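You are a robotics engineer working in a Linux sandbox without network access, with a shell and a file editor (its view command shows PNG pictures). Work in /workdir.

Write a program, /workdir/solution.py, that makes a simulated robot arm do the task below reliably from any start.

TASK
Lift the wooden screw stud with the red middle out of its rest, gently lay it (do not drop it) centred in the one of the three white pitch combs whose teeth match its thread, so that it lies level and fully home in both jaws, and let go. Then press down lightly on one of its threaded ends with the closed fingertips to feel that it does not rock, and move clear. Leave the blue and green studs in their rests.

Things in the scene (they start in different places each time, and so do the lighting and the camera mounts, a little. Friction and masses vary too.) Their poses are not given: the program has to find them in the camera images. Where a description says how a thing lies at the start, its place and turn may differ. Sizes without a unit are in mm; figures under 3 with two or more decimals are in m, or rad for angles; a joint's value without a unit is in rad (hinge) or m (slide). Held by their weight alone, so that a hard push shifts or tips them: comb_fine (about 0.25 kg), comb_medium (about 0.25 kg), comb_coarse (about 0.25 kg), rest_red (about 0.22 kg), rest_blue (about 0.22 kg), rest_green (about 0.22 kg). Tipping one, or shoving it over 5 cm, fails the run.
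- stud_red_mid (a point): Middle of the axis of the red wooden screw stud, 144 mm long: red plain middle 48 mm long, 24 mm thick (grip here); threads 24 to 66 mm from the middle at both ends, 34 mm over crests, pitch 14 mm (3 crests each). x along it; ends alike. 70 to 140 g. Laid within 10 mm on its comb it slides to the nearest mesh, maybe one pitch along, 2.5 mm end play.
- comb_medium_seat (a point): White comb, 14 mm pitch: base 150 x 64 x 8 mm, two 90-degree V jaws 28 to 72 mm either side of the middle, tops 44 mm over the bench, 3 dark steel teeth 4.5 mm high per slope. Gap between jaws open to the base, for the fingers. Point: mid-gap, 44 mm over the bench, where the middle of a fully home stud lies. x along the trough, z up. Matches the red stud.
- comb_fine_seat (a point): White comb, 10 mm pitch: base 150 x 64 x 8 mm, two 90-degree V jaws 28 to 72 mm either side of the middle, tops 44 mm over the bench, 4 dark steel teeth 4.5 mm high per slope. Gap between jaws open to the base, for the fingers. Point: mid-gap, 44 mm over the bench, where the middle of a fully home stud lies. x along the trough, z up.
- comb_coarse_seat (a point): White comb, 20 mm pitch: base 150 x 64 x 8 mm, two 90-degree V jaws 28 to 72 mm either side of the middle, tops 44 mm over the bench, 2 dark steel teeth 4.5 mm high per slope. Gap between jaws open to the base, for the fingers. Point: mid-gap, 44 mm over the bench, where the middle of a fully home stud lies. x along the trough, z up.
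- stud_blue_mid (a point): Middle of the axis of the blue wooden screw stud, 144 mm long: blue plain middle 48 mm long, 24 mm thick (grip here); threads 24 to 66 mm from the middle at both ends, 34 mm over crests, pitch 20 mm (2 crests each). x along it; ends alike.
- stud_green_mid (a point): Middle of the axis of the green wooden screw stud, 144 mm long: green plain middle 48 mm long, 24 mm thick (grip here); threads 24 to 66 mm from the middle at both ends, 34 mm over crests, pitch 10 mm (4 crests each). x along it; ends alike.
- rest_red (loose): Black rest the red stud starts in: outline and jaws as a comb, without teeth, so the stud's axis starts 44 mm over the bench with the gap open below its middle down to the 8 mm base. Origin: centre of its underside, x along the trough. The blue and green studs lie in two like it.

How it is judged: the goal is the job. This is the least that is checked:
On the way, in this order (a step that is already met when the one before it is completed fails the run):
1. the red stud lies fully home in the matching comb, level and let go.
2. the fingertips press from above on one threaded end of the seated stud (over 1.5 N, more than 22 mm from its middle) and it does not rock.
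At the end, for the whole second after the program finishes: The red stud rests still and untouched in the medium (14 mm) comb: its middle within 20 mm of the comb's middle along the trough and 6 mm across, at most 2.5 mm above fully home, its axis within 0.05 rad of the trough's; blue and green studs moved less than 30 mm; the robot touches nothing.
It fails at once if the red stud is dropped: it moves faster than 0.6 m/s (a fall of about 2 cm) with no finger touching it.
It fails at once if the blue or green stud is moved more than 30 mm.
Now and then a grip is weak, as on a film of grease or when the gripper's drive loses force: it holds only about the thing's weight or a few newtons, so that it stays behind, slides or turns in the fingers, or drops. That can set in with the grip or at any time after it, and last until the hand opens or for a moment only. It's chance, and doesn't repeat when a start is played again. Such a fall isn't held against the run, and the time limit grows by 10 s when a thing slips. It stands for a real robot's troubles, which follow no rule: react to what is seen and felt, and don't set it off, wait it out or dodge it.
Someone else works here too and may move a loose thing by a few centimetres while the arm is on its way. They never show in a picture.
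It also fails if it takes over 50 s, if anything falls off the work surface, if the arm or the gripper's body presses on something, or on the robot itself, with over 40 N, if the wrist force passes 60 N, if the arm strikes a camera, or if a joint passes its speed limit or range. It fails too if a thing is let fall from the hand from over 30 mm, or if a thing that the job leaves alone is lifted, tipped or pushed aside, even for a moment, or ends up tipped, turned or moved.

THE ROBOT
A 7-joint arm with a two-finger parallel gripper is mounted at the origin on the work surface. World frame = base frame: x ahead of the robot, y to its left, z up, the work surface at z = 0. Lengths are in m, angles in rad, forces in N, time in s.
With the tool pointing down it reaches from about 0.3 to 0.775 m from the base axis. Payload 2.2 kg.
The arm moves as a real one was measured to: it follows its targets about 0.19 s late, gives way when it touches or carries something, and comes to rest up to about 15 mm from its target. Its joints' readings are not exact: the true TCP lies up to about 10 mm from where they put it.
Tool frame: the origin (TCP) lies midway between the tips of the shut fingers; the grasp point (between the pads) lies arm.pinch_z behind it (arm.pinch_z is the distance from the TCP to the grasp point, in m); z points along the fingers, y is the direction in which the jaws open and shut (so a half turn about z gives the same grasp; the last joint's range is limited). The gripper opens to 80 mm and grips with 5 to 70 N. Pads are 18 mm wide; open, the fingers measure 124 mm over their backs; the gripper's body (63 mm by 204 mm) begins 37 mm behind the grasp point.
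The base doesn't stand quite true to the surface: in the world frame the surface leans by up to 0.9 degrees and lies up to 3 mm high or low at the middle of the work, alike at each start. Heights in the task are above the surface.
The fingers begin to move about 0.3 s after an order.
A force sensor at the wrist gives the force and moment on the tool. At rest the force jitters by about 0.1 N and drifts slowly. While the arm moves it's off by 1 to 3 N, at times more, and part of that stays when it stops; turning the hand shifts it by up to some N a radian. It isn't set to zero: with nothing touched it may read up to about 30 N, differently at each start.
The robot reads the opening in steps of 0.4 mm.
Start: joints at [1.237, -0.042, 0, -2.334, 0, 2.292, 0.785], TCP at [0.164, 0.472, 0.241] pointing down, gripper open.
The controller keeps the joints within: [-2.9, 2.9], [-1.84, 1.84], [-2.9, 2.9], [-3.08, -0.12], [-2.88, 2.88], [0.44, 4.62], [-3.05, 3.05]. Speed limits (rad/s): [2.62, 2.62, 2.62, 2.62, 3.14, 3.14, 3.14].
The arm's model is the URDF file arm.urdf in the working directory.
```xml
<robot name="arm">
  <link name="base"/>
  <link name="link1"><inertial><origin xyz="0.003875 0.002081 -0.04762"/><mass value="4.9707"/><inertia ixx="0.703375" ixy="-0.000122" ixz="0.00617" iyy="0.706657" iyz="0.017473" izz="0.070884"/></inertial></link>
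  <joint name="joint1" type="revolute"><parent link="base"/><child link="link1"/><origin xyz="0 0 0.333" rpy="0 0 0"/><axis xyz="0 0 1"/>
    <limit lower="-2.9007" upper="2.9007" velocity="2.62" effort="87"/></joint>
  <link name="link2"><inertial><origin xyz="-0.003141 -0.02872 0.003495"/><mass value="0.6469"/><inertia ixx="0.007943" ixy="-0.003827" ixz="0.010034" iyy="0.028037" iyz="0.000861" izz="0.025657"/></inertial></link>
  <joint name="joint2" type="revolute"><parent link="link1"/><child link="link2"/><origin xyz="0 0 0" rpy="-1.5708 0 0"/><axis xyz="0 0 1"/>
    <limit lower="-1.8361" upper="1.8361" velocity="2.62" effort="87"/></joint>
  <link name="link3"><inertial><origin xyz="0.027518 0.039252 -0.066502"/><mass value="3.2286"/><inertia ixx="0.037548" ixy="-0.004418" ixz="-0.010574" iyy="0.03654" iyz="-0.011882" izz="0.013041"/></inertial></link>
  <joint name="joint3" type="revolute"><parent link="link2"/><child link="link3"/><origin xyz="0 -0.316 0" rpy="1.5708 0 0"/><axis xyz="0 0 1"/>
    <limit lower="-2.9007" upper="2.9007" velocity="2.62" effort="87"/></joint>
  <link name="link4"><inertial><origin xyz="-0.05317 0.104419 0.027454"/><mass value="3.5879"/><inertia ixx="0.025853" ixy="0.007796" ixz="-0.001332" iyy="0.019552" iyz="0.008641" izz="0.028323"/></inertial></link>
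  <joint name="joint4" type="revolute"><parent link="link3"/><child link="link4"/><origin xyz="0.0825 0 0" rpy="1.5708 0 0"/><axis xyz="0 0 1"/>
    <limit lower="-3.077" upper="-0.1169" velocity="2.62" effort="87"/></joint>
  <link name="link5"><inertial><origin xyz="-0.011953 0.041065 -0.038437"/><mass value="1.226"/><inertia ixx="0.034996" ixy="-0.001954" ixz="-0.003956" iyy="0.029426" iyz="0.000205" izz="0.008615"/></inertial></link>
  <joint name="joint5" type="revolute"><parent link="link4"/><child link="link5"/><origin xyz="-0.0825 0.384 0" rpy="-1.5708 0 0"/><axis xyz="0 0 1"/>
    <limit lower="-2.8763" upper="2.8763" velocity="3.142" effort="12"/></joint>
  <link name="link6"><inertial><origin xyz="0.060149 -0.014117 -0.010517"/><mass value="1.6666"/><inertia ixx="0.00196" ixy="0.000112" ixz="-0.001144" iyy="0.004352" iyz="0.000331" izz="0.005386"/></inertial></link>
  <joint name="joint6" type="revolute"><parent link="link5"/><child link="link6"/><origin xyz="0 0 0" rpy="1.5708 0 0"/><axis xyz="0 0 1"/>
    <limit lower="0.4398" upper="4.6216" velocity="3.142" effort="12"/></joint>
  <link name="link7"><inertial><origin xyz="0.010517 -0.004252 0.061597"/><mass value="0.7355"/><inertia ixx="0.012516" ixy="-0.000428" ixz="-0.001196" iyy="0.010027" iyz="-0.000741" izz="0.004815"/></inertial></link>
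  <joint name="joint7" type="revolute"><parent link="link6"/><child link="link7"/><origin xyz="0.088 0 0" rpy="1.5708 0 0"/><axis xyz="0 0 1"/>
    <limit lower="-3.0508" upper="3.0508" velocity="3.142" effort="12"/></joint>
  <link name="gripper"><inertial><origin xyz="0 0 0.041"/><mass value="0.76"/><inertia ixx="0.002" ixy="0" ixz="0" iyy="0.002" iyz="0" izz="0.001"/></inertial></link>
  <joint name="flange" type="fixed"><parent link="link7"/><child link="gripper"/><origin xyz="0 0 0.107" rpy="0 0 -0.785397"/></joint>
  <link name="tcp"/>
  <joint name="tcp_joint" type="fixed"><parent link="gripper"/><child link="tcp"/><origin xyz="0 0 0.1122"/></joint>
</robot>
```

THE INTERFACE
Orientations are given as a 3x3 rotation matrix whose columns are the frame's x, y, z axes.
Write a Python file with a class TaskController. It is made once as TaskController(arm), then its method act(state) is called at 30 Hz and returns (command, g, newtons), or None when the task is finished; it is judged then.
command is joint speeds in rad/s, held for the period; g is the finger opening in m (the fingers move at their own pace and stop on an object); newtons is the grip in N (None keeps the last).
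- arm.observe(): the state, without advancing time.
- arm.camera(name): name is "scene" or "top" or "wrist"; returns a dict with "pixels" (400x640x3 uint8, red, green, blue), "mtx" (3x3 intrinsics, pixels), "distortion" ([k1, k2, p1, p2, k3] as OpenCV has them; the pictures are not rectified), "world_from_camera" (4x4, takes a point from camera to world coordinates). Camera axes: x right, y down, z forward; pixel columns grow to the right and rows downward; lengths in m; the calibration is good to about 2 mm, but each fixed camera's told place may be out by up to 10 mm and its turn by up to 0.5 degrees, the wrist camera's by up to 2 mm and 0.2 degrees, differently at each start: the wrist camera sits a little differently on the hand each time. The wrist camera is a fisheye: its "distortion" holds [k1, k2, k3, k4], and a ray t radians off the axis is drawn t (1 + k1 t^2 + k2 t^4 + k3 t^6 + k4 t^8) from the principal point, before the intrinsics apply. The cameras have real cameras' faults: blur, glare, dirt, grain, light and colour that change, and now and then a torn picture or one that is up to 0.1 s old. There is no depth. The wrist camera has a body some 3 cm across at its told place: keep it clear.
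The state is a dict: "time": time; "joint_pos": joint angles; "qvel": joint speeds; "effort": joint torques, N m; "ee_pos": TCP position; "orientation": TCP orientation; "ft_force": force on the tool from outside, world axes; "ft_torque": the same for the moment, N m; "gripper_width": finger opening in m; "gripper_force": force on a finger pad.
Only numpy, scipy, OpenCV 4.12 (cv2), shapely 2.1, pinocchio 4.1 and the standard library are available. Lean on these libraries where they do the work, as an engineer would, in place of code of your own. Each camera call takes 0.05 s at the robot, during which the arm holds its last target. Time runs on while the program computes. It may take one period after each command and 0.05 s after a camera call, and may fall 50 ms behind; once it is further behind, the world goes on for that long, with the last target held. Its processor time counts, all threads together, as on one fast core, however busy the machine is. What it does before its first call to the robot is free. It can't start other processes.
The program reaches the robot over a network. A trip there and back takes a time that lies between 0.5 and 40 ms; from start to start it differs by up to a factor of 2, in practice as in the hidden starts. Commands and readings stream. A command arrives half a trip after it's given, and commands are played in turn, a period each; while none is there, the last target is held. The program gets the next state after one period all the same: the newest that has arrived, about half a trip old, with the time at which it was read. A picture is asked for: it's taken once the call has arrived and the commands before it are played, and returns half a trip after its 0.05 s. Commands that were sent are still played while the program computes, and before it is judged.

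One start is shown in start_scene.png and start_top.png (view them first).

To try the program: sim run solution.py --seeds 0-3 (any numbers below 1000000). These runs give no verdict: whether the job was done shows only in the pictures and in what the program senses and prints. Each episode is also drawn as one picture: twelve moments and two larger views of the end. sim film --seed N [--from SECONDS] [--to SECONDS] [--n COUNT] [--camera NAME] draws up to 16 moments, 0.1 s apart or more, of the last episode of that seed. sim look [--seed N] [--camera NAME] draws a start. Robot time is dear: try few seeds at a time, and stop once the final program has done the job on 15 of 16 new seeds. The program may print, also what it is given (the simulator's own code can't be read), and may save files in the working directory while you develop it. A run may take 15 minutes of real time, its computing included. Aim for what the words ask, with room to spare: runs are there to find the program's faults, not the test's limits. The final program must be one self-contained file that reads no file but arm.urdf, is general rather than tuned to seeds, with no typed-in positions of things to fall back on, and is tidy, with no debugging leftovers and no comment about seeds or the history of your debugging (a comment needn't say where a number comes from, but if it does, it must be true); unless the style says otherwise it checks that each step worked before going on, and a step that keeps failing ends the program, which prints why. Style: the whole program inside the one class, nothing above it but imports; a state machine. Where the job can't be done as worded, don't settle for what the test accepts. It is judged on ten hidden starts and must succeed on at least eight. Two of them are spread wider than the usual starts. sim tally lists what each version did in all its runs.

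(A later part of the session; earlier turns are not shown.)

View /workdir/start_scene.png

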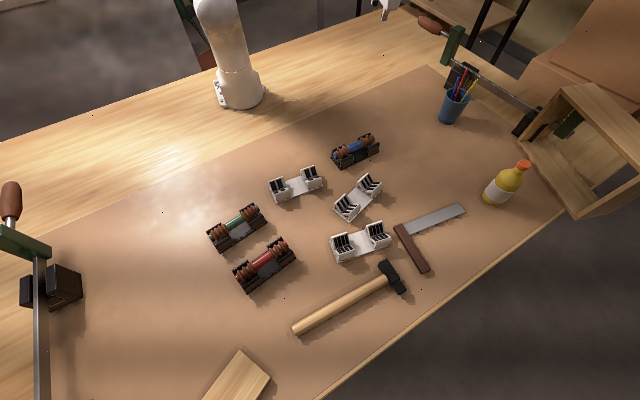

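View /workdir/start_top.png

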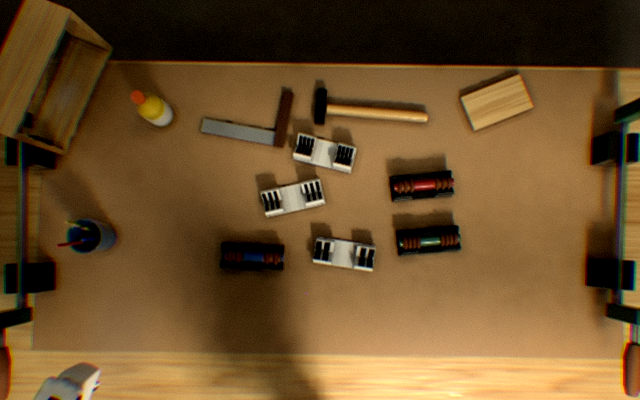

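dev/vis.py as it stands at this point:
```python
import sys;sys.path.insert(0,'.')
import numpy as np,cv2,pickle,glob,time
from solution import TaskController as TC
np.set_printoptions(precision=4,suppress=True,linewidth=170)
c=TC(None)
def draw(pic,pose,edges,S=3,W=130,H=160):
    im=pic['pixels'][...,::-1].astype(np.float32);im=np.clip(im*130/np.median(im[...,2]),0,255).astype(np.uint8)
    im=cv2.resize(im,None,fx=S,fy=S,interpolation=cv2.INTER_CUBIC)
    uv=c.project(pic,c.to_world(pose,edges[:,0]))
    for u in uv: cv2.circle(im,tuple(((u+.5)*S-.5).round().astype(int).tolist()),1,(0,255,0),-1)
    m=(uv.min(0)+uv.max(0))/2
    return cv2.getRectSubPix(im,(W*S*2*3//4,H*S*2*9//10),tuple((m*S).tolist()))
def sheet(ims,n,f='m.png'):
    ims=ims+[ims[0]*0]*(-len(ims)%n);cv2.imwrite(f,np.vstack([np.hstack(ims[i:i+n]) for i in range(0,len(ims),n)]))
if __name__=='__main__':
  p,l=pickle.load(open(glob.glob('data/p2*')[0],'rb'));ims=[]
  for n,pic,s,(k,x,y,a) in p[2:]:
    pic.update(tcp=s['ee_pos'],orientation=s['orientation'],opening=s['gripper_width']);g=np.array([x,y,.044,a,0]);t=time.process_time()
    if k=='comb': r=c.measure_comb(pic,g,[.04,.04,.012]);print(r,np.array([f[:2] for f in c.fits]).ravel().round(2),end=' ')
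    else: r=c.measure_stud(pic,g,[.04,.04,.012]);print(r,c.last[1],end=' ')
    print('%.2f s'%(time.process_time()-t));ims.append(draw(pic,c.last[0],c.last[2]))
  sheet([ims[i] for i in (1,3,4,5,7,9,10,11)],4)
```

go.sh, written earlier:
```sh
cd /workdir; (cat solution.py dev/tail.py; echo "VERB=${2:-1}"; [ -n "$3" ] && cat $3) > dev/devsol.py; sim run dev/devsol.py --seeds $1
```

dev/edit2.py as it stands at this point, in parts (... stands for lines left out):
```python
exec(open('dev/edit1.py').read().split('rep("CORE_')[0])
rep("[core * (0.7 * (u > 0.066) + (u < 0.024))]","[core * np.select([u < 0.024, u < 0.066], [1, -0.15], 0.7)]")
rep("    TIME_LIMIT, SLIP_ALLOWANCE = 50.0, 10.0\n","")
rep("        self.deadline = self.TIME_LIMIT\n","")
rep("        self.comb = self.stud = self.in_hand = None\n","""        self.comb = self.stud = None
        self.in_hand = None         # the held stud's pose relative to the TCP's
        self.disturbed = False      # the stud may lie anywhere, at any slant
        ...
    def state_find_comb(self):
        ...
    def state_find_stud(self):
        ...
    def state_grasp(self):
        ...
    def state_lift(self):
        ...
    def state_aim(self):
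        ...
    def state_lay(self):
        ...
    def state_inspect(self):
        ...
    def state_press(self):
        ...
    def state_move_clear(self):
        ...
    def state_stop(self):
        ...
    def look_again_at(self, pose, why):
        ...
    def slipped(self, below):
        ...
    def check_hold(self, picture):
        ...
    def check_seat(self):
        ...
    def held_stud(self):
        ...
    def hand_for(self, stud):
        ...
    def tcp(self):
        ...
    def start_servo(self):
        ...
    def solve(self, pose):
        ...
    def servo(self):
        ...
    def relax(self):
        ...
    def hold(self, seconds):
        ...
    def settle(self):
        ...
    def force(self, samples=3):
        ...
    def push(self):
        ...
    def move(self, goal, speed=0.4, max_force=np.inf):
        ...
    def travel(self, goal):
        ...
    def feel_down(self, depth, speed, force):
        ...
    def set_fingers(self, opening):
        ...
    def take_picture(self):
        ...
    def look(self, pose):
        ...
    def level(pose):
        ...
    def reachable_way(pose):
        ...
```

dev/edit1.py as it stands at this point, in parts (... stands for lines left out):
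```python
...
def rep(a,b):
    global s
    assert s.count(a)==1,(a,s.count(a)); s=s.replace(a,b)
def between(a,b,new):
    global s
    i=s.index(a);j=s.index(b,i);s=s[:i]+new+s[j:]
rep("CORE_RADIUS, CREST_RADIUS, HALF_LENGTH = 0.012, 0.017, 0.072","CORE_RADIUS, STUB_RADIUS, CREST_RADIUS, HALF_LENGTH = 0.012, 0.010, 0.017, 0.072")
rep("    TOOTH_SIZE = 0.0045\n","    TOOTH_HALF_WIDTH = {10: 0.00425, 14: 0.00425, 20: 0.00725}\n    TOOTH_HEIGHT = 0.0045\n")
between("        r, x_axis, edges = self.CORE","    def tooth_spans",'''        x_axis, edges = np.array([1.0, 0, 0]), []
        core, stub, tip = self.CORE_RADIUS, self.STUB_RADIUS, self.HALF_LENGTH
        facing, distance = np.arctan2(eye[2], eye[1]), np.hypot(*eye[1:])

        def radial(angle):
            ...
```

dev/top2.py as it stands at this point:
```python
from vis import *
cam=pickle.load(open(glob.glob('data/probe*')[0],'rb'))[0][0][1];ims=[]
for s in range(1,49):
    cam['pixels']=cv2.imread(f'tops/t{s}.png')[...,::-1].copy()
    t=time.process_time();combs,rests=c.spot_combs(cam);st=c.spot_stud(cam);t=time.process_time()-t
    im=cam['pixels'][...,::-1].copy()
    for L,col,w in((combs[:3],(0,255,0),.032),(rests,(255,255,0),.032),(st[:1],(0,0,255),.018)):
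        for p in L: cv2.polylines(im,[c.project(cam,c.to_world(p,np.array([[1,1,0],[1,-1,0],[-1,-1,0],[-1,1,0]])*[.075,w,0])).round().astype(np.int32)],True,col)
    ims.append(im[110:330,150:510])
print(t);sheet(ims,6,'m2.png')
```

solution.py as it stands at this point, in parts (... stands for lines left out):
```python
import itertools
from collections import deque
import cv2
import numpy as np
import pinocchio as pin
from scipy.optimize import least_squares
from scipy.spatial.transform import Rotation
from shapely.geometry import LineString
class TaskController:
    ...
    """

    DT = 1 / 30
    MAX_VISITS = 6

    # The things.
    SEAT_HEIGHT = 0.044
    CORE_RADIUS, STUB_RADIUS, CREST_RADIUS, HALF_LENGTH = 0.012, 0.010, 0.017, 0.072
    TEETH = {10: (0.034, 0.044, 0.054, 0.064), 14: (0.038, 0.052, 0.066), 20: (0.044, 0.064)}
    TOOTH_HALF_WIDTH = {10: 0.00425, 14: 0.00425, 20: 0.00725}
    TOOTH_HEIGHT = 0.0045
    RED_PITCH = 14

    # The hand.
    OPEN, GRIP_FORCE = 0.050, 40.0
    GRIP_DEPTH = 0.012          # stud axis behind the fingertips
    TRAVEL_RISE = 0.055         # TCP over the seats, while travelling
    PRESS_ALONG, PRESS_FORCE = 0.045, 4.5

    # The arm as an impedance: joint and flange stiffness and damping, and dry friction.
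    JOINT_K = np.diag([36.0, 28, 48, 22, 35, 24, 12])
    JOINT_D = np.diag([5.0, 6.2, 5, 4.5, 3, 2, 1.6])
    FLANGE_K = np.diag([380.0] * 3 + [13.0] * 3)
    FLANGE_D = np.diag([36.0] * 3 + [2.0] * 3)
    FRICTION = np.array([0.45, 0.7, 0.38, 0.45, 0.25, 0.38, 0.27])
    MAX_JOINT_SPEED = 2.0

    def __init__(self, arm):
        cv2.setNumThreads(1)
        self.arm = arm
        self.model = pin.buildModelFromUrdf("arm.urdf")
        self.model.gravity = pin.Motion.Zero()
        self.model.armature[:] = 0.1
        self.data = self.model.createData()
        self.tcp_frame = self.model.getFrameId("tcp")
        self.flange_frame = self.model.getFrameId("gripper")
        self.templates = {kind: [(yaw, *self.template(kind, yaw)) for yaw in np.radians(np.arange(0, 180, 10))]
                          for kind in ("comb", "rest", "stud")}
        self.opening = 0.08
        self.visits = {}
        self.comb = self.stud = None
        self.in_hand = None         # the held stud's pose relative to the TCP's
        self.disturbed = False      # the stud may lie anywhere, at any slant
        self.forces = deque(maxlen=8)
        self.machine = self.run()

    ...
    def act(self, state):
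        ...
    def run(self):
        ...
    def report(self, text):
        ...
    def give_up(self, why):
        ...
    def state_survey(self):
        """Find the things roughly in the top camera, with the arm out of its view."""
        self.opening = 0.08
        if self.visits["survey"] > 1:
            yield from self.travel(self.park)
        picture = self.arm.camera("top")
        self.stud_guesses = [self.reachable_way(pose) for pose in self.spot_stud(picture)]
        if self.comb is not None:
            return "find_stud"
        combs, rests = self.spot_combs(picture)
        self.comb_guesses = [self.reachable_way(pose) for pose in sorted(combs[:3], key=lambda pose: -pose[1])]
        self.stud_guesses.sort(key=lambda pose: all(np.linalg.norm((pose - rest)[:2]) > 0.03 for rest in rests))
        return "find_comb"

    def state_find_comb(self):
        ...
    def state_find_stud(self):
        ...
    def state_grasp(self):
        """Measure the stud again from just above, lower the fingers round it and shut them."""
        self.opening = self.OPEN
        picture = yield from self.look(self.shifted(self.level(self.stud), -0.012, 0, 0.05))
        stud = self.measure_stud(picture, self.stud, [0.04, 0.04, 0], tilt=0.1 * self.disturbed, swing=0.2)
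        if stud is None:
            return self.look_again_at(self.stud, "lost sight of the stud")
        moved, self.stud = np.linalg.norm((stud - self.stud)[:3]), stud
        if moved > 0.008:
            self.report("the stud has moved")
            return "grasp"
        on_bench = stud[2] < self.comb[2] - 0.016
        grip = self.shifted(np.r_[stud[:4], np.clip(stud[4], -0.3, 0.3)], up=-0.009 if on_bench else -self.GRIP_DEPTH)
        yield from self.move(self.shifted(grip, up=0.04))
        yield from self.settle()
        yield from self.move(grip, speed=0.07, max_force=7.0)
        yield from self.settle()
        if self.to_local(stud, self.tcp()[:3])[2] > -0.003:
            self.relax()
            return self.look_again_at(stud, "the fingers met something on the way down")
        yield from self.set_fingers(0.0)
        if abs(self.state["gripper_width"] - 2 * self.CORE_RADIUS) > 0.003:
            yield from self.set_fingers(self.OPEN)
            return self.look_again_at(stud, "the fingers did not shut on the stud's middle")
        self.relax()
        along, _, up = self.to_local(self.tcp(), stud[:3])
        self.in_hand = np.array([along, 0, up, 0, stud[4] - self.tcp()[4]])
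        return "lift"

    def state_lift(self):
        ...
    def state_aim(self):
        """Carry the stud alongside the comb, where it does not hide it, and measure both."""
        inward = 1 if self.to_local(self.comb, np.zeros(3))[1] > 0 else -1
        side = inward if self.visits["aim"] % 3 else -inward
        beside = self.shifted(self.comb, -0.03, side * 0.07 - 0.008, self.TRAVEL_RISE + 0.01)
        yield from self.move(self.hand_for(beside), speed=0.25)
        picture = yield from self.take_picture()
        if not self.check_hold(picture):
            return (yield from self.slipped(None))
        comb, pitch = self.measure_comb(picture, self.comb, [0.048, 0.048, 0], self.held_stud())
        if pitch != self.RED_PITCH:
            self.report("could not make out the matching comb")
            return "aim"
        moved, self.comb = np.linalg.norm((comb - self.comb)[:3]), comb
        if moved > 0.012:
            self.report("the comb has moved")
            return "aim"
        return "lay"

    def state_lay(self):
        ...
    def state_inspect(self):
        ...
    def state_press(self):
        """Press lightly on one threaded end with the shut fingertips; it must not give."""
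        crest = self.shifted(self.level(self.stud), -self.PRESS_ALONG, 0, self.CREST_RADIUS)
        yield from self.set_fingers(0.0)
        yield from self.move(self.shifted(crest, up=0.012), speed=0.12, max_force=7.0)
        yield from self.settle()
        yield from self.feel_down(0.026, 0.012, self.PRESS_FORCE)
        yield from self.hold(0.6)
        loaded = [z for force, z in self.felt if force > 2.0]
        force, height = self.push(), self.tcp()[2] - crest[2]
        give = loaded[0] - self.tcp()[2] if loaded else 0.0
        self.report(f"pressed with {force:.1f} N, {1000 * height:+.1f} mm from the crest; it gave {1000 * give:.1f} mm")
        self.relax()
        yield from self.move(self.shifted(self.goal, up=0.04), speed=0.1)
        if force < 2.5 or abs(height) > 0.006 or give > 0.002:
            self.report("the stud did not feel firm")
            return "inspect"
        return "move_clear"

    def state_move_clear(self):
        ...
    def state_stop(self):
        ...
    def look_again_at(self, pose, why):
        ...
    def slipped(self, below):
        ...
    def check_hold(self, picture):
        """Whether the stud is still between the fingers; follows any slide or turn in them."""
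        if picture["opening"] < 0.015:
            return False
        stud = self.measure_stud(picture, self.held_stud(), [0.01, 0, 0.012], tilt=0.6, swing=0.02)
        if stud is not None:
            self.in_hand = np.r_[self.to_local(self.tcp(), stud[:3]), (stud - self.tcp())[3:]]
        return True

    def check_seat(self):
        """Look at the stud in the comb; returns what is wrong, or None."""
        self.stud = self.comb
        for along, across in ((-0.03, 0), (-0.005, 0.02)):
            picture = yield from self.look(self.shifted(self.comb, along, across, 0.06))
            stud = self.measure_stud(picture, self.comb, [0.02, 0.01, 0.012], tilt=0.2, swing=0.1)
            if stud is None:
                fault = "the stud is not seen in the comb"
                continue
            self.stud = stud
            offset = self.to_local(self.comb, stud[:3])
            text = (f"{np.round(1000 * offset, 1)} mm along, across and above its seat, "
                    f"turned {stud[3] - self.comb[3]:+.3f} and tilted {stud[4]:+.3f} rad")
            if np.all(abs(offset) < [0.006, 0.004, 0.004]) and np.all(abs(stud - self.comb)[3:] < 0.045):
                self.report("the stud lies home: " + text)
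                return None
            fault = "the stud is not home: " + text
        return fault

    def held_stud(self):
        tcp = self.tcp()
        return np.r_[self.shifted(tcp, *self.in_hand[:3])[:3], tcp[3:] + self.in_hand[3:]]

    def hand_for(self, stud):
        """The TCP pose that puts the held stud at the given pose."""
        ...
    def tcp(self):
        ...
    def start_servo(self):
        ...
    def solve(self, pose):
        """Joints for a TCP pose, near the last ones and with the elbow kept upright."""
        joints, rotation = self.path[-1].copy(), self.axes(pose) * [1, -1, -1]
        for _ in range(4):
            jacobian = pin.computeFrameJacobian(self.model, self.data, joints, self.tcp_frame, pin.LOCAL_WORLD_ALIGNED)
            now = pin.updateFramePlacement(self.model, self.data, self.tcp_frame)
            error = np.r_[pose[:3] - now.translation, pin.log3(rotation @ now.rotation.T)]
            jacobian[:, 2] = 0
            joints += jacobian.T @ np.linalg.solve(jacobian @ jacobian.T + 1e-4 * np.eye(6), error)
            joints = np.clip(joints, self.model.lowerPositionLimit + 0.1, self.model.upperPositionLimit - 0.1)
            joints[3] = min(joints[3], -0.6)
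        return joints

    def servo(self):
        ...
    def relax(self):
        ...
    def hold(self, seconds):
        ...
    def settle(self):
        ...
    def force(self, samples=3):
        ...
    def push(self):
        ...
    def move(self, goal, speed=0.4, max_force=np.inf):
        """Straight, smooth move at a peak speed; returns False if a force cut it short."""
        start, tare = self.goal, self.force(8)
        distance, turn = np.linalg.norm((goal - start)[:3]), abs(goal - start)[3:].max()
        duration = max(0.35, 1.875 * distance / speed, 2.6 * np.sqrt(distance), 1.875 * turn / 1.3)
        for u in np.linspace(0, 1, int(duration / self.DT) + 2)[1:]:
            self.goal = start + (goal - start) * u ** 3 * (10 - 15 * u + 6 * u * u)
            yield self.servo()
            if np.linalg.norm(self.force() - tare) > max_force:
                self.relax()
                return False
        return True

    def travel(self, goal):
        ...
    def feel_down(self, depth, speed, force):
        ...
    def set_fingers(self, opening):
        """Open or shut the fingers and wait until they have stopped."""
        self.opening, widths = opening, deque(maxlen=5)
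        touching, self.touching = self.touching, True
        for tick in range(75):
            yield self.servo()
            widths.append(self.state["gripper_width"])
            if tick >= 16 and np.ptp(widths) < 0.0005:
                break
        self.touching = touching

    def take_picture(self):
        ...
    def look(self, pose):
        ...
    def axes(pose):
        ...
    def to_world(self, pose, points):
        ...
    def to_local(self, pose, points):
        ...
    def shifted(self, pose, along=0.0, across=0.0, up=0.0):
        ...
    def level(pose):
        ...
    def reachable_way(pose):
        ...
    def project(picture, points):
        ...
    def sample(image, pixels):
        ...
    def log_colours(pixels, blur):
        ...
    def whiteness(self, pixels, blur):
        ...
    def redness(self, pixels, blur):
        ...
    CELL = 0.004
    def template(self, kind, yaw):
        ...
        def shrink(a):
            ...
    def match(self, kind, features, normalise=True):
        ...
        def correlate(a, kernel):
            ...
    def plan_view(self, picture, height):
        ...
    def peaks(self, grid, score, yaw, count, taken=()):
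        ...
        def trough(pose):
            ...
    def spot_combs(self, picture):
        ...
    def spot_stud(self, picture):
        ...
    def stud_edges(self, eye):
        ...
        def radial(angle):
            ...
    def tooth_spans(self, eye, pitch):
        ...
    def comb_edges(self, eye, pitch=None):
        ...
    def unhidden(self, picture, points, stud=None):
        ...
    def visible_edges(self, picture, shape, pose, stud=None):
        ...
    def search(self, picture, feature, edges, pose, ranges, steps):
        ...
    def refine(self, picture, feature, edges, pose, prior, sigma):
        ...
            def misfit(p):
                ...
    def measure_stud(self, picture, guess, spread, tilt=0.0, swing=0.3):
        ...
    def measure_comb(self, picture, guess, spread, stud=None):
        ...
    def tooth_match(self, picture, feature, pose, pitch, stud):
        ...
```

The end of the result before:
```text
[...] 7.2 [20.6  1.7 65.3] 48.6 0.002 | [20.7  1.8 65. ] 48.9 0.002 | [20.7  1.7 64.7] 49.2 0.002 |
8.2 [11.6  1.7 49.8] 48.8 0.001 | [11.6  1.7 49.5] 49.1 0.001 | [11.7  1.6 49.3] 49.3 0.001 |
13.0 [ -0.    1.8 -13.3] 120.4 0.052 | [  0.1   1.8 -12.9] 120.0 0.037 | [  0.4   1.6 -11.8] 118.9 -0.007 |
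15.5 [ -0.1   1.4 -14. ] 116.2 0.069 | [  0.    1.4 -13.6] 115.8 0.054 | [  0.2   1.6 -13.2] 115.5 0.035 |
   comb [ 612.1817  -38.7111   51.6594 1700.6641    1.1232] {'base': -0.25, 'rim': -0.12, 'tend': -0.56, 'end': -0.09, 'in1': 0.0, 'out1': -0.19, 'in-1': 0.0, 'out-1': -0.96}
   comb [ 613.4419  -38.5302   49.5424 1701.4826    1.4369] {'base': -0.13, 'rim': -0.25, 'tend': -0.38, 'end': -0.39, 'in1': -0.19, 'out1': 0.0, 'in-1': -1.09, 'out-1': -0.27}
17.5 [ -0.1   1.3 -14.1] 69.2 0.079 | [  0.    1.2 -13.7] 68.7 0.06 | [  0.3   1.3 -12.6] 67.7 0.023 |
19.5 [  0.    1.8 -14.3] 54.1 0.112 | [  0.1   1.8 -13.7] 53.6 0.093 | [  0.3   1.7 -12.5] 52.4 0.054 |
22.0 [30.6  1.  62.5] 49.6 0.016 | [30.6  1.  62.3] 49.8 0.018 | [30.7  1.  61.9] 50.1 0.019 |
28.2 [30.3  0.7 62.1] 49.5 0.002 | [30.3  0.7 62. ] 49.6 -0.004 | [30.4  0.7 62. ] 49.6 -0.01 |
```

```bash
cd /workdir; cat > dev/edit3.py <<'E'
exec(open('dev/edit1.py').read().split('rep("CORE_')[0])
rep("0.012, 0.010, 0.017","0.012, 0.009, 0.017")
rep('''            self.in_hand = np.r_[self.to_local(self.tcp(), stud[:3]), (stud - self.tcp())[3:]]
''','''            seen = np.r_[self.to_local(self.tcp(), stud[:3]), (stud - self.tcp())[3:]]
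            # One picture shows depth and slant only roughly: believe large changes only.
            if abs(seen[2] - self.in_hand[2]) < 0.003 and abs(seen[4] - self.in_hand[4]) < 0.09:
                seen[[2, 4]] = self.in_hand[[2, 4]]
            else:
                self.report("the stud has shifted in the fingers")
            self.in_hand = seen
''')
between("        self.stud = self.comb\n","            text = (",'''        self.stud = self.comb
        for across in (0, 0.05 * self.inward_side()):
            picture = yield from self.look(self.shifted(self.comb, -0.03, across, 0.06))
            stud = self.measure_stud(picture, self.comb, [0.04, 0.04, 0.012], tilt=0.2, swing=0.2)
            if stud is None:
                fault = "the stud is not seen in the comb"
                continue
            self.stud = stud
            if across:
                comb, pitch = self.measure_comb(picture, self.comb, [0.04, 0.04, 0], stud)
                if pitch == self.RED_PITCH:
                    self.comb = comb
            offset = self.to_local(self.comb, stud[:3])
''')
rep('''            if np.all(abs(offset) < [0.006, 0.004, 0.004]) and np.all(abs(stud - self.comb)[3:] < 0.045):
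''','''            centred = abs(offset[0]) < 0.006 and abs(offset[1]) < 0.004
            if centred and -0.006 < offset[2] < 0.0025 and np.all(abs(stud - self.comb)[3:] < 0.045):
''')
rep('''        inward = 1 if self.to_local(self.comb, np.zeros(3))[1] > 0 else -1
        side = inward if self.visits["aim"] % 3 else -inward
''','''        side = self.inward_side() * (1 if self.visits["aim"] % 3 else -1)
''')
rep('''    def held_stud(self):''','''    def inward_side(self):
        """The side of the comb, +1 or -1 across it, that faces the robot."""
        return 1 if self.to_local(self.comb, np.zeros(3))[1] > 0 else -1

    def held_stud(self):''')
rep('''        yield from self.set_fingers(0.0)
        yield from self.move(self.shifted(crest, up=0.012), speed=0.12, max_force=7.0)
''','''        self.opening = 0.0
        yield from self.move(self.shifted(crest, up=0.012), speed=0.08, max_force=7.0)
        yield from self.set_fingers(0.0)
''')
rep('''        self.opening, widths = opening, deque(maxlen=5)
''','''        order_delay = 16 if opening != self.opening else 4
        self.opening, widths = opening, deque(maxlen=5)
''')
rep("tick >= 16","tick >= order_delay")
rep('''        yield from self.settle()
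        yield from self.feel_down(0.026, 0.012''','''        yield from self.feel_down(0.026, 0.012''')
open('solution.py','w').write(s)
E
python3 dev/edit3.py; cat > dev/t3.py <<'E'
from vis import *
cam=pickle.load(open(glob.glob('data/probe*')[0],'rb'))[0][0][1];R=[];bad=[]
for s in range(1,49):
    cam['pixels']=cv2.imread(f'tops/t{s}.png')[...,::-1].copy()
    combs,rests=c.spot_combs(cam);st=c.spot_stud(cam)
    R.append([np.hypot(*p[:2]) for p in combs[:3]+st[:1]]+[p[3] for p in combs[:3]+rests])
    if min(np.linalg.norm((st[0]-r)[:2]) for r in rests)>.02: bad.append(s)
R=np.array(R);print(bad,np.sort(R[:,:3].ravel())[[0,1,-6,-5,-4,-3,-2,-1]],np.sort(R[:,3])[[0,-3,-2,-1]],np.degrees([R[:,4:].min(),R[:,4:].max()]))
calls,log=pickle.load(open('data/r_353ac2.pkl','rb'))
np.set_printoptions(precision=1)
for s,g,o in log[::5]: print('%.2f'%s['time'],1e3*g[:3],1e3*(s['ee_pos']-g[:3]),s['ft_force']-log[0][0]['ft_force'],o,round(s['gripper_width']*1e3,1),round(s['gripper_force'],1))
E
python3 dev/t3.py
```

```text
[22] [0.4282 0.4298 0.7213 0.7225 0.7228 0.7238 0.7261 0.7276] [0.4549 0.7209 0.7429 0.7444] [ 50. 130.]
0.00 [164.  472.7 241.9] [-0.  0.  0.] [0. 0. 0.] 0.08 80.5 0.0
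0.57 [167.4 470.1 240.9] [-3.2  2.6  1.1] [-0.2  0.3 -0.2] 0.08 80.5 0.0
0.74 [182.  458.6 236.3] [-12.   10.7   4.4] [-0.8  0.3 -0.4] 0.08 80.1 0.0
0.91 [212. 435. 227.] [-24.5  21.6   7.9] [-0.5 -0.2  0.2] 0.08 80.1 0.0
1.07 [257.  399.8 213. ] [-37.1  31.9  11.3] [-1.   0.7 -0.3] 0.08 80.1 0.0
1.24 [313.4 355.5 195.4] [-46.6  38.9  14.8] [-2.   2.3 -0.5] 0.08 80.1 0.0
1.41 [375.7 306.6 176. ] [-51.5  41.8  17.2] [ 0.7 -2.  -1.8] 0.08 80.1 0.0
1.57 [437.4 258.3 156.8] [-52.1  39.7  16.8] [-1.6 -1.   1.4] 0.08 80.1 0.0
1.74 [491.9 215.5 139.8] [-47.1  34.4  15.5] [0.7 0.3 1.6] 0.08 80.1 0.0
1.91 [534.  182.4 126.7] [-37.   26.5  13.1] [ 0.9 -0.6 -1.4] 0.08 80.1 0.0
2.08 [560.9 161.4 118.3] [-23.2  17.4   8.9] [ 0.8 -0.1  0.3] 0.08 80.1 0.0
2.24 [572.8 152.  114.6] [-9.8  8.4  3.8] [ 0.3 -0.6 -0.4] 0.08 80.1 0.0
2.41 [574.8 150.5 114. ] [-1.5  2.3  0.2] [ 0.9 -1.4  0.3] 0.08 80.1 0.0
2.58 [574.8 150.5 114. ] [ 0.3  0.8 -0.4] [-0.1 -0.2  0.2] 0.08 80.1 0.0
2.74 [574.8 150.5 114. ] [ 1.   0.2 -0.1] [-0.  -0.3  0.1] 0.08 80.1 0.0
3.13 [574.7 149.6 114. ] [ 0.7  0.9 -0.2] [ 0.  -0.1  0.1] 0.08 80.1 0.0
3.30 [574.  136.3 114. ] [ 1.7 12.6 -0.3] [-0.   0.7 -0.3] 0.08 80.1 0.0
3.47 [572.2 101.  114. ] [ 3.4 31.9 -1.2] [0.9 0.9 2.5] 0.08 80.1 0.0
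3.63 [569.3  45.6 114. ] [ 4.2 48.4 -1.5] [1.1 2.8 0.8] 0.08 80.1 0.0
3.80 [565.8 -20.3 114. ] [ 4.9 56.4 -1.3] [-0.6  0.7 -3. ] 0.08 80.1 0.0
3.97 [562.5 -83.4 114. ] [ 4.5 53.5 -1.2] [ 1.2  1.3 -0.1] 0.08 80.1 0.0
4.13 [ 560.  -131.6  114. ] [ 2.1 40.8 -0.7] [-1.7 -2.3 -3.5] 0.08 80.1 0.0
4.30 [ 558.6 -157.8  114. ] [ 0.6 22.6  0.4] [-0.7 -0.8 -3.1] 0.08 80.1 0.0
4.47 [ 558.3 -164.2  114. ] [0.1 6.9 0.5] [-0.1 -0.4  0.1] 0.08 80.1 0.0
4.63 [ 558.3 -164.2  114. ] [ 0.1  2.1 -0. ] [-0.2  0.   0.2] 0.08 80.1 0.0
4.80 [ 558.3 -164.2  114. ] [ 0.2  0.4 -0.3] [0.1 0.1 0.2] 0.08 80.1 0.0
4.97 [ 558.3 -164.2  114. ] [ 0.1 -0.4 -0.2] [ 0.2 -0.   0.1] 0.08 80.1 0.0
5.20 [ 560.2 -161.4  110.8] [-1.9 -3.2  3. ] [ 0.1 -0.   0.2] 0.05 80.1 0.0
5.37 [ 566.6 -152.1  100.2] [-6.5 -8.4  8.9] [-0.3 -0.   0.5] 0.05 80.1 0.0
5.53 [ 567.5 -150.7   98.6] [-2.8 -1.2  2.2] [ 0.7  1.3 -0. ] 0.05 71.6 0.0
5.70 [ 567.5 -150.7   98.6] [-0.7 -0.7  1.9] [-0.2 -0.9  0.1] 0.05 55.3 0.0
5.87 [ 567.5 -150.7   98.6] [-0.1  0.  -0. ] [ 0.2 -0.4  0.3] 0.05 50.3 0.0
6.03 [ 567.5 -150.7   98.6] [-0.3  0.3 -0.9] [ 0.  -0.4  0. ] 0.05 49.9 0.0
6.26 [ 567.2 -148.6   94.8] [ 0.7 -1.9  3.1] [ 0.  -0.1  0.2] 0.05 49.9 0.0
6.42 [ 565.7 -140.8   80.7] [ 2.2 -7.  12.5] [ 0.2 -0.5 -0.3] 0.05 49.9 0.0
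6.59 [ 565.4 -138.7   76.9] [ 1.1 -1.6  3.5] [-0.   1.2 -0.6] 0.05 49.9 0.0
6.76 [ 565.4 -138.7   76.9] [ 0.7 -0.2  1.2] [0.1 0.2 0.2] 0.05 49.9 0.0
6.92 [ 565.4 -138.7   76.9] [ 0.3  0.3 -0. ] [ 0.4 -0.5  0.4] 0.05 49.9 0.0
7.09 [ 565.4 -138.7   76.9] [ 0.1  0.6 -0.5] [0.  0.  0.3] 0.05 49.9 0.0
7.26 [ 565.4 -138.7   75.8] [0.1 0.6 0.6] [0.1 0.  0.1] 0.05 49.9 0.0
7.42 [ 565.4 -138.7   70.2] [0.1 0.5 5.2] [-0.3 -0.1  0.2] 0.05 49.9 0.0
7.59 [ 565.4 -138.7   60.3] [-0.3  0.6  9.3] [-0.3 -0.1 -0. ] 0.05 49.9 0.0
7.76 [ 565.4 -138.8   49.2] [-1.1  0.8 10. ] [-0.3 -0.3  1. ] 0.05 49.9 0.0
7.92 [ 565.4 -138.8   40.7] [-1.1  0.9  7.8] [-1.  -0.3 -0.4] 0.05 49.9 0.0
8.09 [ 565.4 -138.8   37.1] [-0.6  0.7  3.8] [-0.5  0.   0.1] 0.05 49.9 0.0
8.26 [ 565.4 -138.8   36.9] [-0.2  0.6  0.8] [ 0.  -0.3 -0. ] 0.05 49.9 0.0
8.43 [ 565.4 -138.8   36.9] [-0.1  0.6 -0.1] [-0.1 -0.1  0.2] 0.05 49.9 0.0
8.59 [ 565.4 -138.8   36.9] [ 0.   0.6 -0.2] [-0.1 -0.2  0. ] 0.0 49.9 0.0
8.76 [ 565.4 -138.8   36.9] [ 0.2  0.5 -0.1] [-0.1 -0.2  0.1] 0.0 49.9 0.0
8.93 [ 565.4 -138.8   36.9] [ 0.3  0.5 -0.1] [-0.  -0.1  0.1] 0.0 47.2 0.0
9.09 [ 565.4 -138.8   36.9] [ 0.2  0.5 -0.1] [-0.1 -0.1  0.1] 0.0 31.7 0.0
9.26 [ 565.4 -138.8   36.9] [ 0.3  0.4 -0.1] [-0.2 -0.2  0.4] 0.0 23.2 40.0
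9.43 [ 565.7 -138.4   37.8] [-0. -0. -1.] [-0.2 -0.1  0.4] 0.0 23.6 17.4
9.59 [ 565.7 -138.4   45.6] [ 0.3 -0.1 -8.2] [-0.3 -0.  -0.8] 0.0 23.6 16.5
9.76 [ 565.7 -138.4   61.5] [  2.7  -0.7 -17.3] [-0.2  0.3 -1.3] 0.0 23.6 16.5
9.93 [ 565.7 -138.4   80.7] [  3.3  -0.9 -20.7] [-0.4 -1.  -0.2] 0.0 23.6 16.5
10.09 [ 565.7 -138.4   96.6] [  3.2  -0.9 -16.6] [1.6 0.2 0.5] 0.0 23.6 16.5
10.26 [ 565.7 -138.4  104.4] [ 2.4 -0.7 -8.7] [ 0.9  0.  -0.1] 0.0 23.6 16.5
10.43 [ 565.7 -138.4  105.5] [ 1.2 -0.5 -2.4] [ 0.1  0.1 -0.2] 0.0 23.6 16.5
10.59 [ 565.7 -138.4  105.5] [ 0.4 -0.3 -0.8] [ 0.1 -0.2 -0.6] 0.0 23.6 16.5
10.76 [ 565.7 -138.4  105.5] [ 0.4 -0.3 -0.2] [ 0.1 -0.2 -0.6] 0.0 23.6 16.5
10.98 [ 565.6 -137.8  105.5] [ 0.2 -0.8 -0.3] [ 0.2 -0.1 -0.7] 0.0 23.6 16.5
11.15 [ 565.1 -132.7  105.4] [ 0.6 -5.1 -0.3] [ 0.1 -0.1 -1. ] 0.0 23.6 16.5
11.32 [ 563.7 -119.6  105.1] [  1.4 -12.3  -0.2] [ 0.3 -0.7 -0.6] 0.0 23.6 16.5
11.48 [561.3 -97.3 104.7] [  1.9 -20.8   0.1] [-0.7  0.5 -1. ] 0.0 23.6 16.5
11.65 [558.  -66.5 104.1] [  2.2 -28.4   0.4] [ 0.1 -1.4 -0.8] 0.0 23.6 16.5
11.82 [554.  -29.3 103.4] [  2.3 -33.9   0.9] [ 1.5 -1.7 -0. ] 0.0 23.6 16.5
11.98 [549.7  11.4 102.6] [  2.8 -36.8   1.2] [ 0.1  2.  -1. ] 0.0 23.6 16.5
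12.15 [545.3  52.1 101.9] [  2.9 -36.8   1.2] [0.  0.9 1.5] 0.0 23.6 16.5
12.32 [541.4  89.4 101.2] [  2.7 -33.9   1.1] [ 0.8 -0.6 -1.1] 0.0 23.6 16.5
12.48 [538.1 120.2 100.6] [  2.2 -28.4   1.2] [-0.4 -1.  -0.2] 0.0 23.6 16.5
12.65 [535.7 142.5 100.2] [  1.3 -21.1   2.4] [-0.8  0.9 -0.7] 0.0 23.6 16.5
12.82 [534.3 155.6  99.9] [  0.2 -13.4   2.9] [0.1 0.5 0.1] 0.0 23.6 16.5
12.98 [533.7 160.7  99.8] [-0.9 -6.5  2. ] [ 0.  -0.2 -0.2] 0.0 23.6 16.5
13.15 [533.7 161.2  99.8] [-1.4 -2.1  0.7] [-0.2 -0.1 -0.5] 0.0 23.6 16.5
13.32 [533.7 161.2  99.8] [-1.4 -1.   0.1] [-0.1 -0.1 -0.7] 0.0 23.6 16.5
13.48 [533.7 161.2  99.8] [-0.8 -0.6  0.4] [-0.1 -0.4 -0.6] 0.0 23.6 16.5
13.65 [533.7 161.2  99.8] [-0.5 -0.5  0.6] [-0.  -0.2 -0.6] 0.0 23.6 16.5
13.97 [543.3 163.9  97.9] [-9.6 -3.   1.9] [-0.4 -0.3 -0.8] 0.0 23.6 16.5
14.14 [569.8 171.4  92.6] [-22.7  -6.2   4.9] [-1.7 -0.4 -1.4] 0.0 23.6 16.5
14.31 [593.9 178.1  87.7] [-20.3  -4.7   4.4] [ 1.   0.3 -1.2] 0.0 23.6 16.5
14.47 [600.  179.8  86.5] [-4.9 -0.   1.8] [ 0.8  0.4 -0.5] 0.0 23.6 16.5
14.64 [600.  179.8  84.2] [-0.5  0.9  2.7] [ 0.1  0.2 -0.4] 0.0 23.6 16.5
14.81 [600.  179.8  74.4] [0.2 0.7 8.2] [ 0.   0.9 -0.2] 0.0 23.6 16.5
14.97 [600.  179.8  61.9] [-1.1  0.3 10.2] [ 1.  -0.3 -0.2] 0.0 23.6 16.5
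15.14 [600.  179.8  55.1] [-0.6 -0.1  6.8] [-0.  -0.4 -0.1] 0.0 23.6 16.5
15.31 [600.  179.8  54.5] [-0.4 -0.2  1.8] [-0.1  0.  -0.9] 0.0 23.6 16.5
15.47 [600.  179.8  54.5] [-0.4  0.   0.1] [-0.3 -0.3 -0.7] 0.0 23.6 16.5
15.64 [600.  179.8  54.5] [-0.4  0.1 -0.6] [ 0.3 -0.  -0.5] 0.0 23.6 16.5
15.87 [600.  179.9  53.4] [0.2 0.1 0.9] [ 0.1 -0.3 -0.4] 0.0 23.6 16.5
16.03 [600.  180.2  50.5] [ 0.6 -0.3  2.6] [ 0.6  0.4 -0.2] 0.0 23.6 16.5
16.20 [600.  180.2  50.4] [ 0.6 -0.2  0.5] [ 0.  -0.1 -0.6] 0.0 23.6 16.5
16.37 [600.  180.2  50.4] [0.7 0.1 0.3] [ 0.3 -0.1 -0.5] 0.0 23.6 16.5
16.53 [600.  180.2  50.4] [ 0.7  0.  -0.2] [-0.  -0.3 -0.6] 0.0 23.6 16.5
16.70 [600.  180.2  48. ] [ 0.5 -0.   2. ] [-0.2 -0.   0.1] 0.0 23.6 16.5
16.87 [600.  180.2  45. ] [ 0.3 -0.3  2.4] [ 0.4  0.3 -0.3] 0.0 23.6 16.5
17.03 [600.  180.2  42. ] [-0.1 -0.5  2.8] [-0.1 -0.5 -1. ] 0.0 23.6 16.5
17.20 [600.  180.2  39. ] [-0.5 -0.8  2.7] [-0.4 -0.5 -0.5] 0.0 23.6 16.5
17.37 [600.  180.2  36. ] [-0.8 -1.   2.7] [-0.5  0.1 -0.4] 0.0 23.2 40.1
17.53 [600.  180.2  33. ] [-0.4 -0.8  4.5] [-0.6 -0.4  1.8] 0.0 23.2 40.0
17.70 [600.  180.2  31.2] [-0.4 -0.8  6.1] [-1.7 -0.9  4.6] 0.0 23.2 40.0
17.87 [600.  180.2  31.2] [-0.2 -0.7  6. ] [-1.9 -0.9  5.6] 0.0 23.2 40.0
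18.10 [599.8 179.5  37.2] [0. 0. 0.] [-2.  -0.8  5.3] 0.044000000000000004 23.2 40.0
18.27 [599.8 179.5  37.2] [0.1 0.  0.2] [-0.9 -0.5  2.3] 0.044000000000000004 23.2 40.0
18.43 [599.8 179.5  37.2] [ 0.1 -0.   0.2] [-0.  -0.3 -0.2] 0.044000000000000004 31.7 0.0
18.60 [599.8 179.5  37.2] [0.1 0.  0.2] [-0.1 -0.1 -0. ] 0.044000000000000004 43.3 0.0
18.77 [599.8 179.5  37.2] [ 0.1 -0.   0.2] [-0.1 -0.2  0.1] 0.044000000000000004 44.1 0.0
18.93 [599.8 179.5  43.9] [ 0.2  0.  -6.4] [-0.1 -0.3 -0.1] 0.044000000000000004 44.1 0.0
19.10 [599.8 179.5  64.1] [  2.6   0.8 -18.7] [-0.4  0.6 -0.8] 0.044000000000000004 44.1 0.0
19.27 [599.8 179.5  85.9] [  3.2   1.9 -20.6] [-0.7 -0.7  0.7] 0.044000000000000004 44.1 0.0
19.43 [599.8 179.5  95.5] [ 3.   2.3 -9.9] [-0.1  0.3 -0.2] 0.044000000000000004 44.1 0.0
19.60 [599.5 177.7  96.7] [ 2.1  3.  -3. ] [ 0.  -0.2  0.4] 0.044000000000000004 44.1 0.0
19.77 [597.4 162.  104.3] [ 2.6 14.3 -7. ] [ 0.9  0.4 -1.1] 0.044000000000000004 44.1 0.0
19.93 [595.7 149.  110.5] [ 2.1 11.6 -4.7] [-0.5 -1.2  1. ] 0.044000000000000004 44.1 0.0
20.10 [595.6 148.4 110.8] [ 1.   1.9 -0.9] [-0.1 -0.8 -0.2] 0.044000000000000004 44.1 0.0
20.27 [595.6 148.4 110.8] [ 0.4  0.  -1. ] [0.  0.1 0.4] 0.044000000000000004 44.1 0.0
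20.43 [595.6 148.4 110.8] [ 0.4 -0.2  0.1] [ 0.2 -0.1  0.1] 0.044000000000000004 44.1 0.0
20.60 [595.6 148.4 110.8] [ 0.4 -0.2  0.4] [-0.1 -0.2  0.1] 0.0 44.1 0.0
20.82 [595.6 148.4 110.8] [-0.1 -0.3  0.1] [-0.3 -0.1  0.2] 0.0 44.1 0.0
20.99 [595.6 148.4 110.8] [-0.1 -0.3  0. ] [-0.2  0.   0.2] 0.0 43.3 0.0
21.16 [595.6 148.4 110.8] [-0.1 -0.3  0. ] [-0.1  0.   0.2] 0.0 29.0 0.0
21.32 [595.6 148.4 110.8] [-0.1 -0.3  0. ] [-0.1 -0.1  0.1] 0.0 12.4 0.0
21.49 [595.6 148.4 110.8] [-0.1 -0.3  0. ] [-0.1  0.   0.2] 0.0 0.8 0.0
21.66 [595.6 148.3 110.4] [-0.  -0.2  0.4] [-0.1 -0.   0.2] 0.0 0.4 0.0
21.82 [594.9 143.8 100.8] [0.1 3.7 9.4] [-0.8  0.   1. ] 0.0 0.4 0.0
21.99 [593.8 136.3  84.3] [-1.2  5.8 16.3] [-1.   0.6  0.7] 0.0 0.4 0.0
22.16 [593.4 133.1  77.3] [-1.4  2.   8.6] [-0.3 -0.7  0.4] 0.0 0.4 0.0
22.32 [593.4 133.   77.2] [-1.2 -0.1  2.5] [-0.2 -0.  -0.1] 0.0 0.4 0.0
22.49 [593.4 133.   77.2] [-0.8 -0.3  0.2] [ 0.3 -0.1 -0.3] 0.0 0.4 0.0
22.66 [593.4 133.   77.2] [-0.9 -0.6 -0.6] [-0.  -0.3  0. ] 0.0 0.4 0.0
22.82 [593.4 133.   75.6] [-0.6 -0.6  1.1] [ 0.1 -0.1  0.4] 0.0 0.4 0.0
22.99 [593.4 133.   73.6] [-0.7 -0.6  2.3] [ 0.1 -0.   0.5] 0.0 0.4 0.0
23.16 [593.4 133.   71.6] [-0.7 -0.6  2.9] [0.  0.1 0.4] 0.0 0.4 0.0
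23.32 [593.4 133.   69.6] [-0.9 -0.6  2.3] [ 0.1 -0.   0.1] 0.0 0.4 0.0
23.49 [593.4 133.   67.6] [-1.1 -0.7  2. ] [ 0.1  0.2 -0. ] 0.0 0.4 0.0
23.66 [593.4 133.   65.6] [-1.3 -0.7  2.3] [-0.3  0.2  0.2] 0.0 0.4 0.0
23.82 [593.4 133.   63.6] [-1.1 -0.7  2.9] [-0.6 -0.1  1.9] 0.0 0.4 0.9
23.99 [593.4 133.   61.6] [-1.  -0.7  4.8] [-0.7 -0.3  2.5] 0.0 0.4 1.2
24.16 [593.4 133.   59.6] [-0.8 -0.7  6.4] [-1.3 -0.5  4.3] 0.0 0.4 2.1
24.32 [593.4 133.   59.2] [-0.7 -0.7  6.7] [-1.8 -0.5  5.7] 0.0 0.4 2.7
24.49 [593.4 133.   59.2] [-0.6 -0.7  6.6] [-1.7 -0.6  6.2] 0.0 0.4 2.9
24.66 [593.4 133.   59.2] [-0.5 -0.7  6.6] [-1.8 -0.7  6.2] 0.0 0.4 2.9
24.82 [592.8 132.4  65.8] [-0. -0. -0.] [-1.7 -0.5  6.2] 0.0 0.4 2.9
24.99 [592.8 132.4  70.4] [ 0.3  0.1 -3.9] [-1.1 -0.3  0.9] 0.0 0.4 0.5
25.16 [592.8 132.4  84.2] [  1.8   0.4 -12.6] [ 0.2 -0.2 -0.4] 0.0 0.4 0.0
25.32 [592.8 132.4  99. ] [  1.8   0.4 -15.4] [-0.9 -0.9 -0.2] 0.0 0.4 0.0
25.49 [592.8 132.4 105.6] [ 1.8  0.4 -8. ] [-1.1 -1.1  0.4] 0.0 0.4 0.0
25.66 [593.2 134.5 106.4] [ 0.9 -1.8 -2.2] [-0.1  0.1  0.3] 0.0 0.4 0.0
25.82 [595.2 146.4 110.2] [ -1.5 -11.1  -3.6] [-0.3 -0.3 -0.1] 0.0 0.4 0.0
25.99 [595.6 148.4 110.8] [-1.  -3.8 -0.7] [-0.5  0.3  0.4] 0.0 0.4 0.0
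26.16 [595.6 148.4 110.8] [-1. -2.  0.] [-0.1 -0.2  0.2] 0.0 0.4 0.0
26.32 [595.6 148.4 110.8] [-0.7 -0.1  0.9] [-0.  -0.1  0.4] 0.0 0.4 0.0
26.49 [595.6 148.4 110.9] [-0.7  0.2  0.9] [-0.1 -0.1  0.3] 0.0 0.4 0.0
26.73 [595.6 148.4 120.6] [-0.7  0.2 -8.9] [-0.3 -0.1 -0.6] 0.0 0.4 0.0
26.89 [595.6 148.4 146.4] [  0.    0.4 -23.7] [-1.3  0.1  0.3] 0.0 0.4 0.0
27.06 [595.6 148.4 167.4] [  0.7   0.6 -19.1] [ 0.1 -0.7  0.9] 0.0 0.4 0.0
27.23 [595.6 148.4 170.8] [ 0.9  0.6 -4.4] [ 0.2 -0.7  1. ] 0.0 0.4 0.0
27.39 [595.6 148.4 170.8] [ 0.3  0.4 -1.3] [-0.2  0.  -0.4] 0.0 0.4 0.0
27.56 [595.6 148.4 170.8] [0.2 0.4 0.4] [-0.1 -0.2 -0.3] 0.0 0.4 0.0
27.73 [595.6 148.4 170.8] [0.2 0.5 0.7] [-0.2 -0.3  0.1] 0.0 0.4 0.0
```

```bash
cd /workdir; cat > dev/edit4.py <<'E'
exec(open('dev/edit1.py').read().split('rep("CORE_')[0])
rep("rest)[:2]) > 0.03","rest)[:2]) > 0.05")
rep("    MAX_JOINT_SPEED = 2.0\n","    MAX_JOINT_SPEED = 2.0\n    REACH = 0.785\n")
rep('''        start, tare = self.goal, self.force(8)
''','''        start, tare = self.goal, self.force(8)
        goal = np.r_[goal[:2] * min(1, self.REACH / np.hypot(*goal[:2])), goal[2:]]
''')
rep("joints[3] = min(joints[3], -0.6)","joints[3] = min(joints[3], -0.55)       # never straighten the elbow")
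open('solution.py','w').write(s)
E
python3 dev/edit4.py; python3 - <<'E'
import sys;sys.path.insert(0,'dev')
from vis import *
import pinocchio as pin
from collections import deque
c.path=deque([np.array([0,0,0,-2.3,0,2.3,-.8])],6)
for z in(.005,.03,.12,.17):
  for r in [*np.arange(.5,.77,.01),.775,.785,.795]:
    c.path.append(c.solve(np.array([r,0,z,1.57,0])));q=c.path[-1]
    pin.framesForwardKinematics(c.model,c.data,q)
    if r>.77:print(z,r,c.data.oMf[c.tcp_frame].translation,q[[1,3,5]])
E
bash dev/go.sh 13,22,6,17,39,47 0
```

```text
0.005 0.775 [0.775 0.    0.005] [ 1.1891 -0.9851  2.1742]
0.005 0.785 [0.785 0.    0.005] [ 1.254  -0.8627  2.1167]
0.005 0.795 [0.795 0.    0.005] [ 1.3519 -0.6798  2.0317]
0.03 0.775 [0.775 0.    0.03 ] [ 1.1332 -1.0218  2.155 ]
0.03 0.785 [0.785 0.    0.03 ] [ 1.1935 -0.9089  2.1024]
0.03 0.795 [0.795 0.    0.03 ] [ 1.2758 -0.7555  2.0313]
0.12 0.775 [0.775 0.    0.12 ] [ 0.9755 -1.0715  2.047 ]
0.12 0.785 [0.785 0.    0.12 ] [ 1.0321 -0.9688  2.0008]
0.12 0.795 [0.795 0.    0.12 ] [ 1.1031 -0.8394  1.9425]
0.17 0.775 [0.775 0.    0.17 ] [ 0.9148 -1.0498  1.9646]
0.17 0.785 [0.785 0.    0.17 ] [ 0.9747 -0.9429  1.9176]
0.17 0.795 [0.795 0.    0.17 ] [ 1.0517 -0.8044  1.8561]
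seed 13: ran (30.65 s, 0.89 s of it while the program computed)
  peaks (forces smoothed over 0.04 s; joint_speed as a share of its limit): {'wrist_N': 5.93, 'joint_speed': 0.59}; upsets: ['comb_medium was moved 32 mm at 3.3 s']
  printed:
    tag 9f62dd
      2.4 s  comb with pitch 10 mm
      4.7 s  comb with pitch 14 mm
     20.5 s  the stud landed -3.2 mm from its seat; letting go
     23.1 s  the stud lies home: [-0.5  0.4 -1.6] mm along, across and above its seat, turned -0.001 and tilted +0.010 rad
     26.4 s  pressed with 6.0 N, -1.2 mm from the crest; it gave 0.5 mm
     28.1 s  the stud lies home: [-0.5  0.4 -2.2] mm along, across and above its seat, turned -0.001 and tilted -0.017 rad
     29.4 s  done: the stud is home and does not rock
seed 22: ran (28.77 s, 0.92 s of it while the program computed)
  peaks (forces smoothed over 0.04 s; joint_speed as a share of its limit): {'wrist_N': 6.07, 'joint_speed': 0.51}
  printed:
    tag 514fb6
      2.7 s  comb with pitch 10 mm
      4.8 s  comb with pitch 14 mm
     18.6 s  the stud landed -0.5 mm from its seat; letting go
     21.2 s  the stud lies home: [-1.4 -0.2 -1. ] mm along, across and above its seat, turned +0.001 and tilted +0.011 rad
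     24.5 s  pressed with 6.1 N, +0.1 mm from the crest; it gave 0.6 mm
     26.2 s  the stud lies home: [-1.4 -0.3 -2. ] mm along, across and above its seat, turned +0.002 and tilted -0.017 rad
     27.5 s  done: the stud is home and does not rock
seed 6: ran (29.17 s, 0.95 s of it while the program computed)
  peaks (forces smoothed over 0.04 s; joint_speed as a share of its limit): {'wrist_N': 6.17, 'joint_speed': 0.43}
  printed:
    tag 14cb73
      2.7 s  comb with pitch 10 mm
      4.6 s  comb with pitch 14 mm
     18.9 s  the stud landed -0.5 mm from its seat; letting go
     21.6 s  the stud lies home: [-0.1 -0.1 -0.7] mm along, across and above its seat, turned -0.003 and tilted +0.003 rad
     24.9 s  pressed with 6.1 N, -2.5 mm from the crest; it gave 0.5 mm
     26.6 s  the stud lies home: [ 0.5  0.  -1.2] mm along, across and above its seat, turned -0.006 and tilted -0.016 rad
     27.9 s  done: the stud is home and does not rock
seed 17: ran (30.97 s, 0.92 s of it while the program computed)
  peaks (forces smoothed over 0.04 s; joint_speed as a share of its limit): {'wrist_N': 5.87, 'joint_speed': 0.45}
  printed:
    tag 12e882
      2.5 s  comb with pitch 20 mm
      4.4 s  comb with pitch 14 mm
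     20.7 s  the stud landed -1.3 mm from its seat; letting go
     23.3 s  the stud lies home: [-0.7 -0.1 -1.5] mm along, across and above its seat, turned -0.003 and tilted +0.025 rad
     26.7 s  pressed with 5.8 N, -1.8 mm from the crest; it gave 0.6 mm
     28.4 s  the stud lies home: [-0.7 -0.3 -2.5] mm along, across and above its seat, turned +0.004 and tilted -0.008 rad
     29.7 s  done: the stud is home and does not rock
seed 39: ran (28.02 s, 0.71 s of it while the program computed)
  peaks (forces smoothed over 0.04 s; joint_speed as a share of its limit): {'wrist_N': 7.18, 'joint_speed': 0.42}
  printed:
    tag 82118c
      2.6 s  comb with pitch 14 mm
     18.1 s  the stud landed -0.8 mm from its seat; letting go
     20.7 s  the stud lies home: [-0.   0.1 -0.9] mm along, across and above its seat, turned -0.001 and tilted +0.007 rad
     23.8 s  pressed with 6.5 N, -0.6 mm from the crest; it gave 0.4 mm
     25.5 s  the stud lies home: [ 0.5  0.1 -1.5] mm along, across and above its seat, turned +0.003 and tilted -0.020 rad
     26.7 s  done: the stud is home and does not rock
seed 47: ran (28.68 s, 0.66 s of it while the program computed)
  peaks (forces smoothed over 0.04 s; joint_speed as a share of its limit): {'wrist_N': 5.78, 'joint_speed': 0.43}
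  printed:
    tag f8a7a1
      3.5 s  comb with pitch 14 mm
     18.7 s  the stud landed -1.8 mm from its seat; letting go
     21.4 s  the stud lies home: [-1.  -0.5 -2.3] mm along, across and above its seat, turned -0.001 and tilted +0.023 rad
     24.5 s  pressed with 5.6 N, +1.5 mm from the crest; it gave 0.5 mm
     26.2 s  the stud lies home: [-1.1 -0.6 -3. ] mm along, across and above its seat, turned +0.002 and tilted -0.014 rad
     27.4 s  done: the stud is home and does not rock
seed 6 drawn, picture: /workdir/pics/film_12_6.png
seed 13 drawn, picture: /workdir/pics/film_12_13.png
seed 17 drawn, picture: /workdir/pics/film_12_17.png
seed 22 drawn, picture: /workdir/pics/film_12_22.png
seed 39 drawn, picture: /workdir/pics/film_12_39.png
seed 47 drawn, picture: /workdir/pics/film_12_47.png
6 run
```

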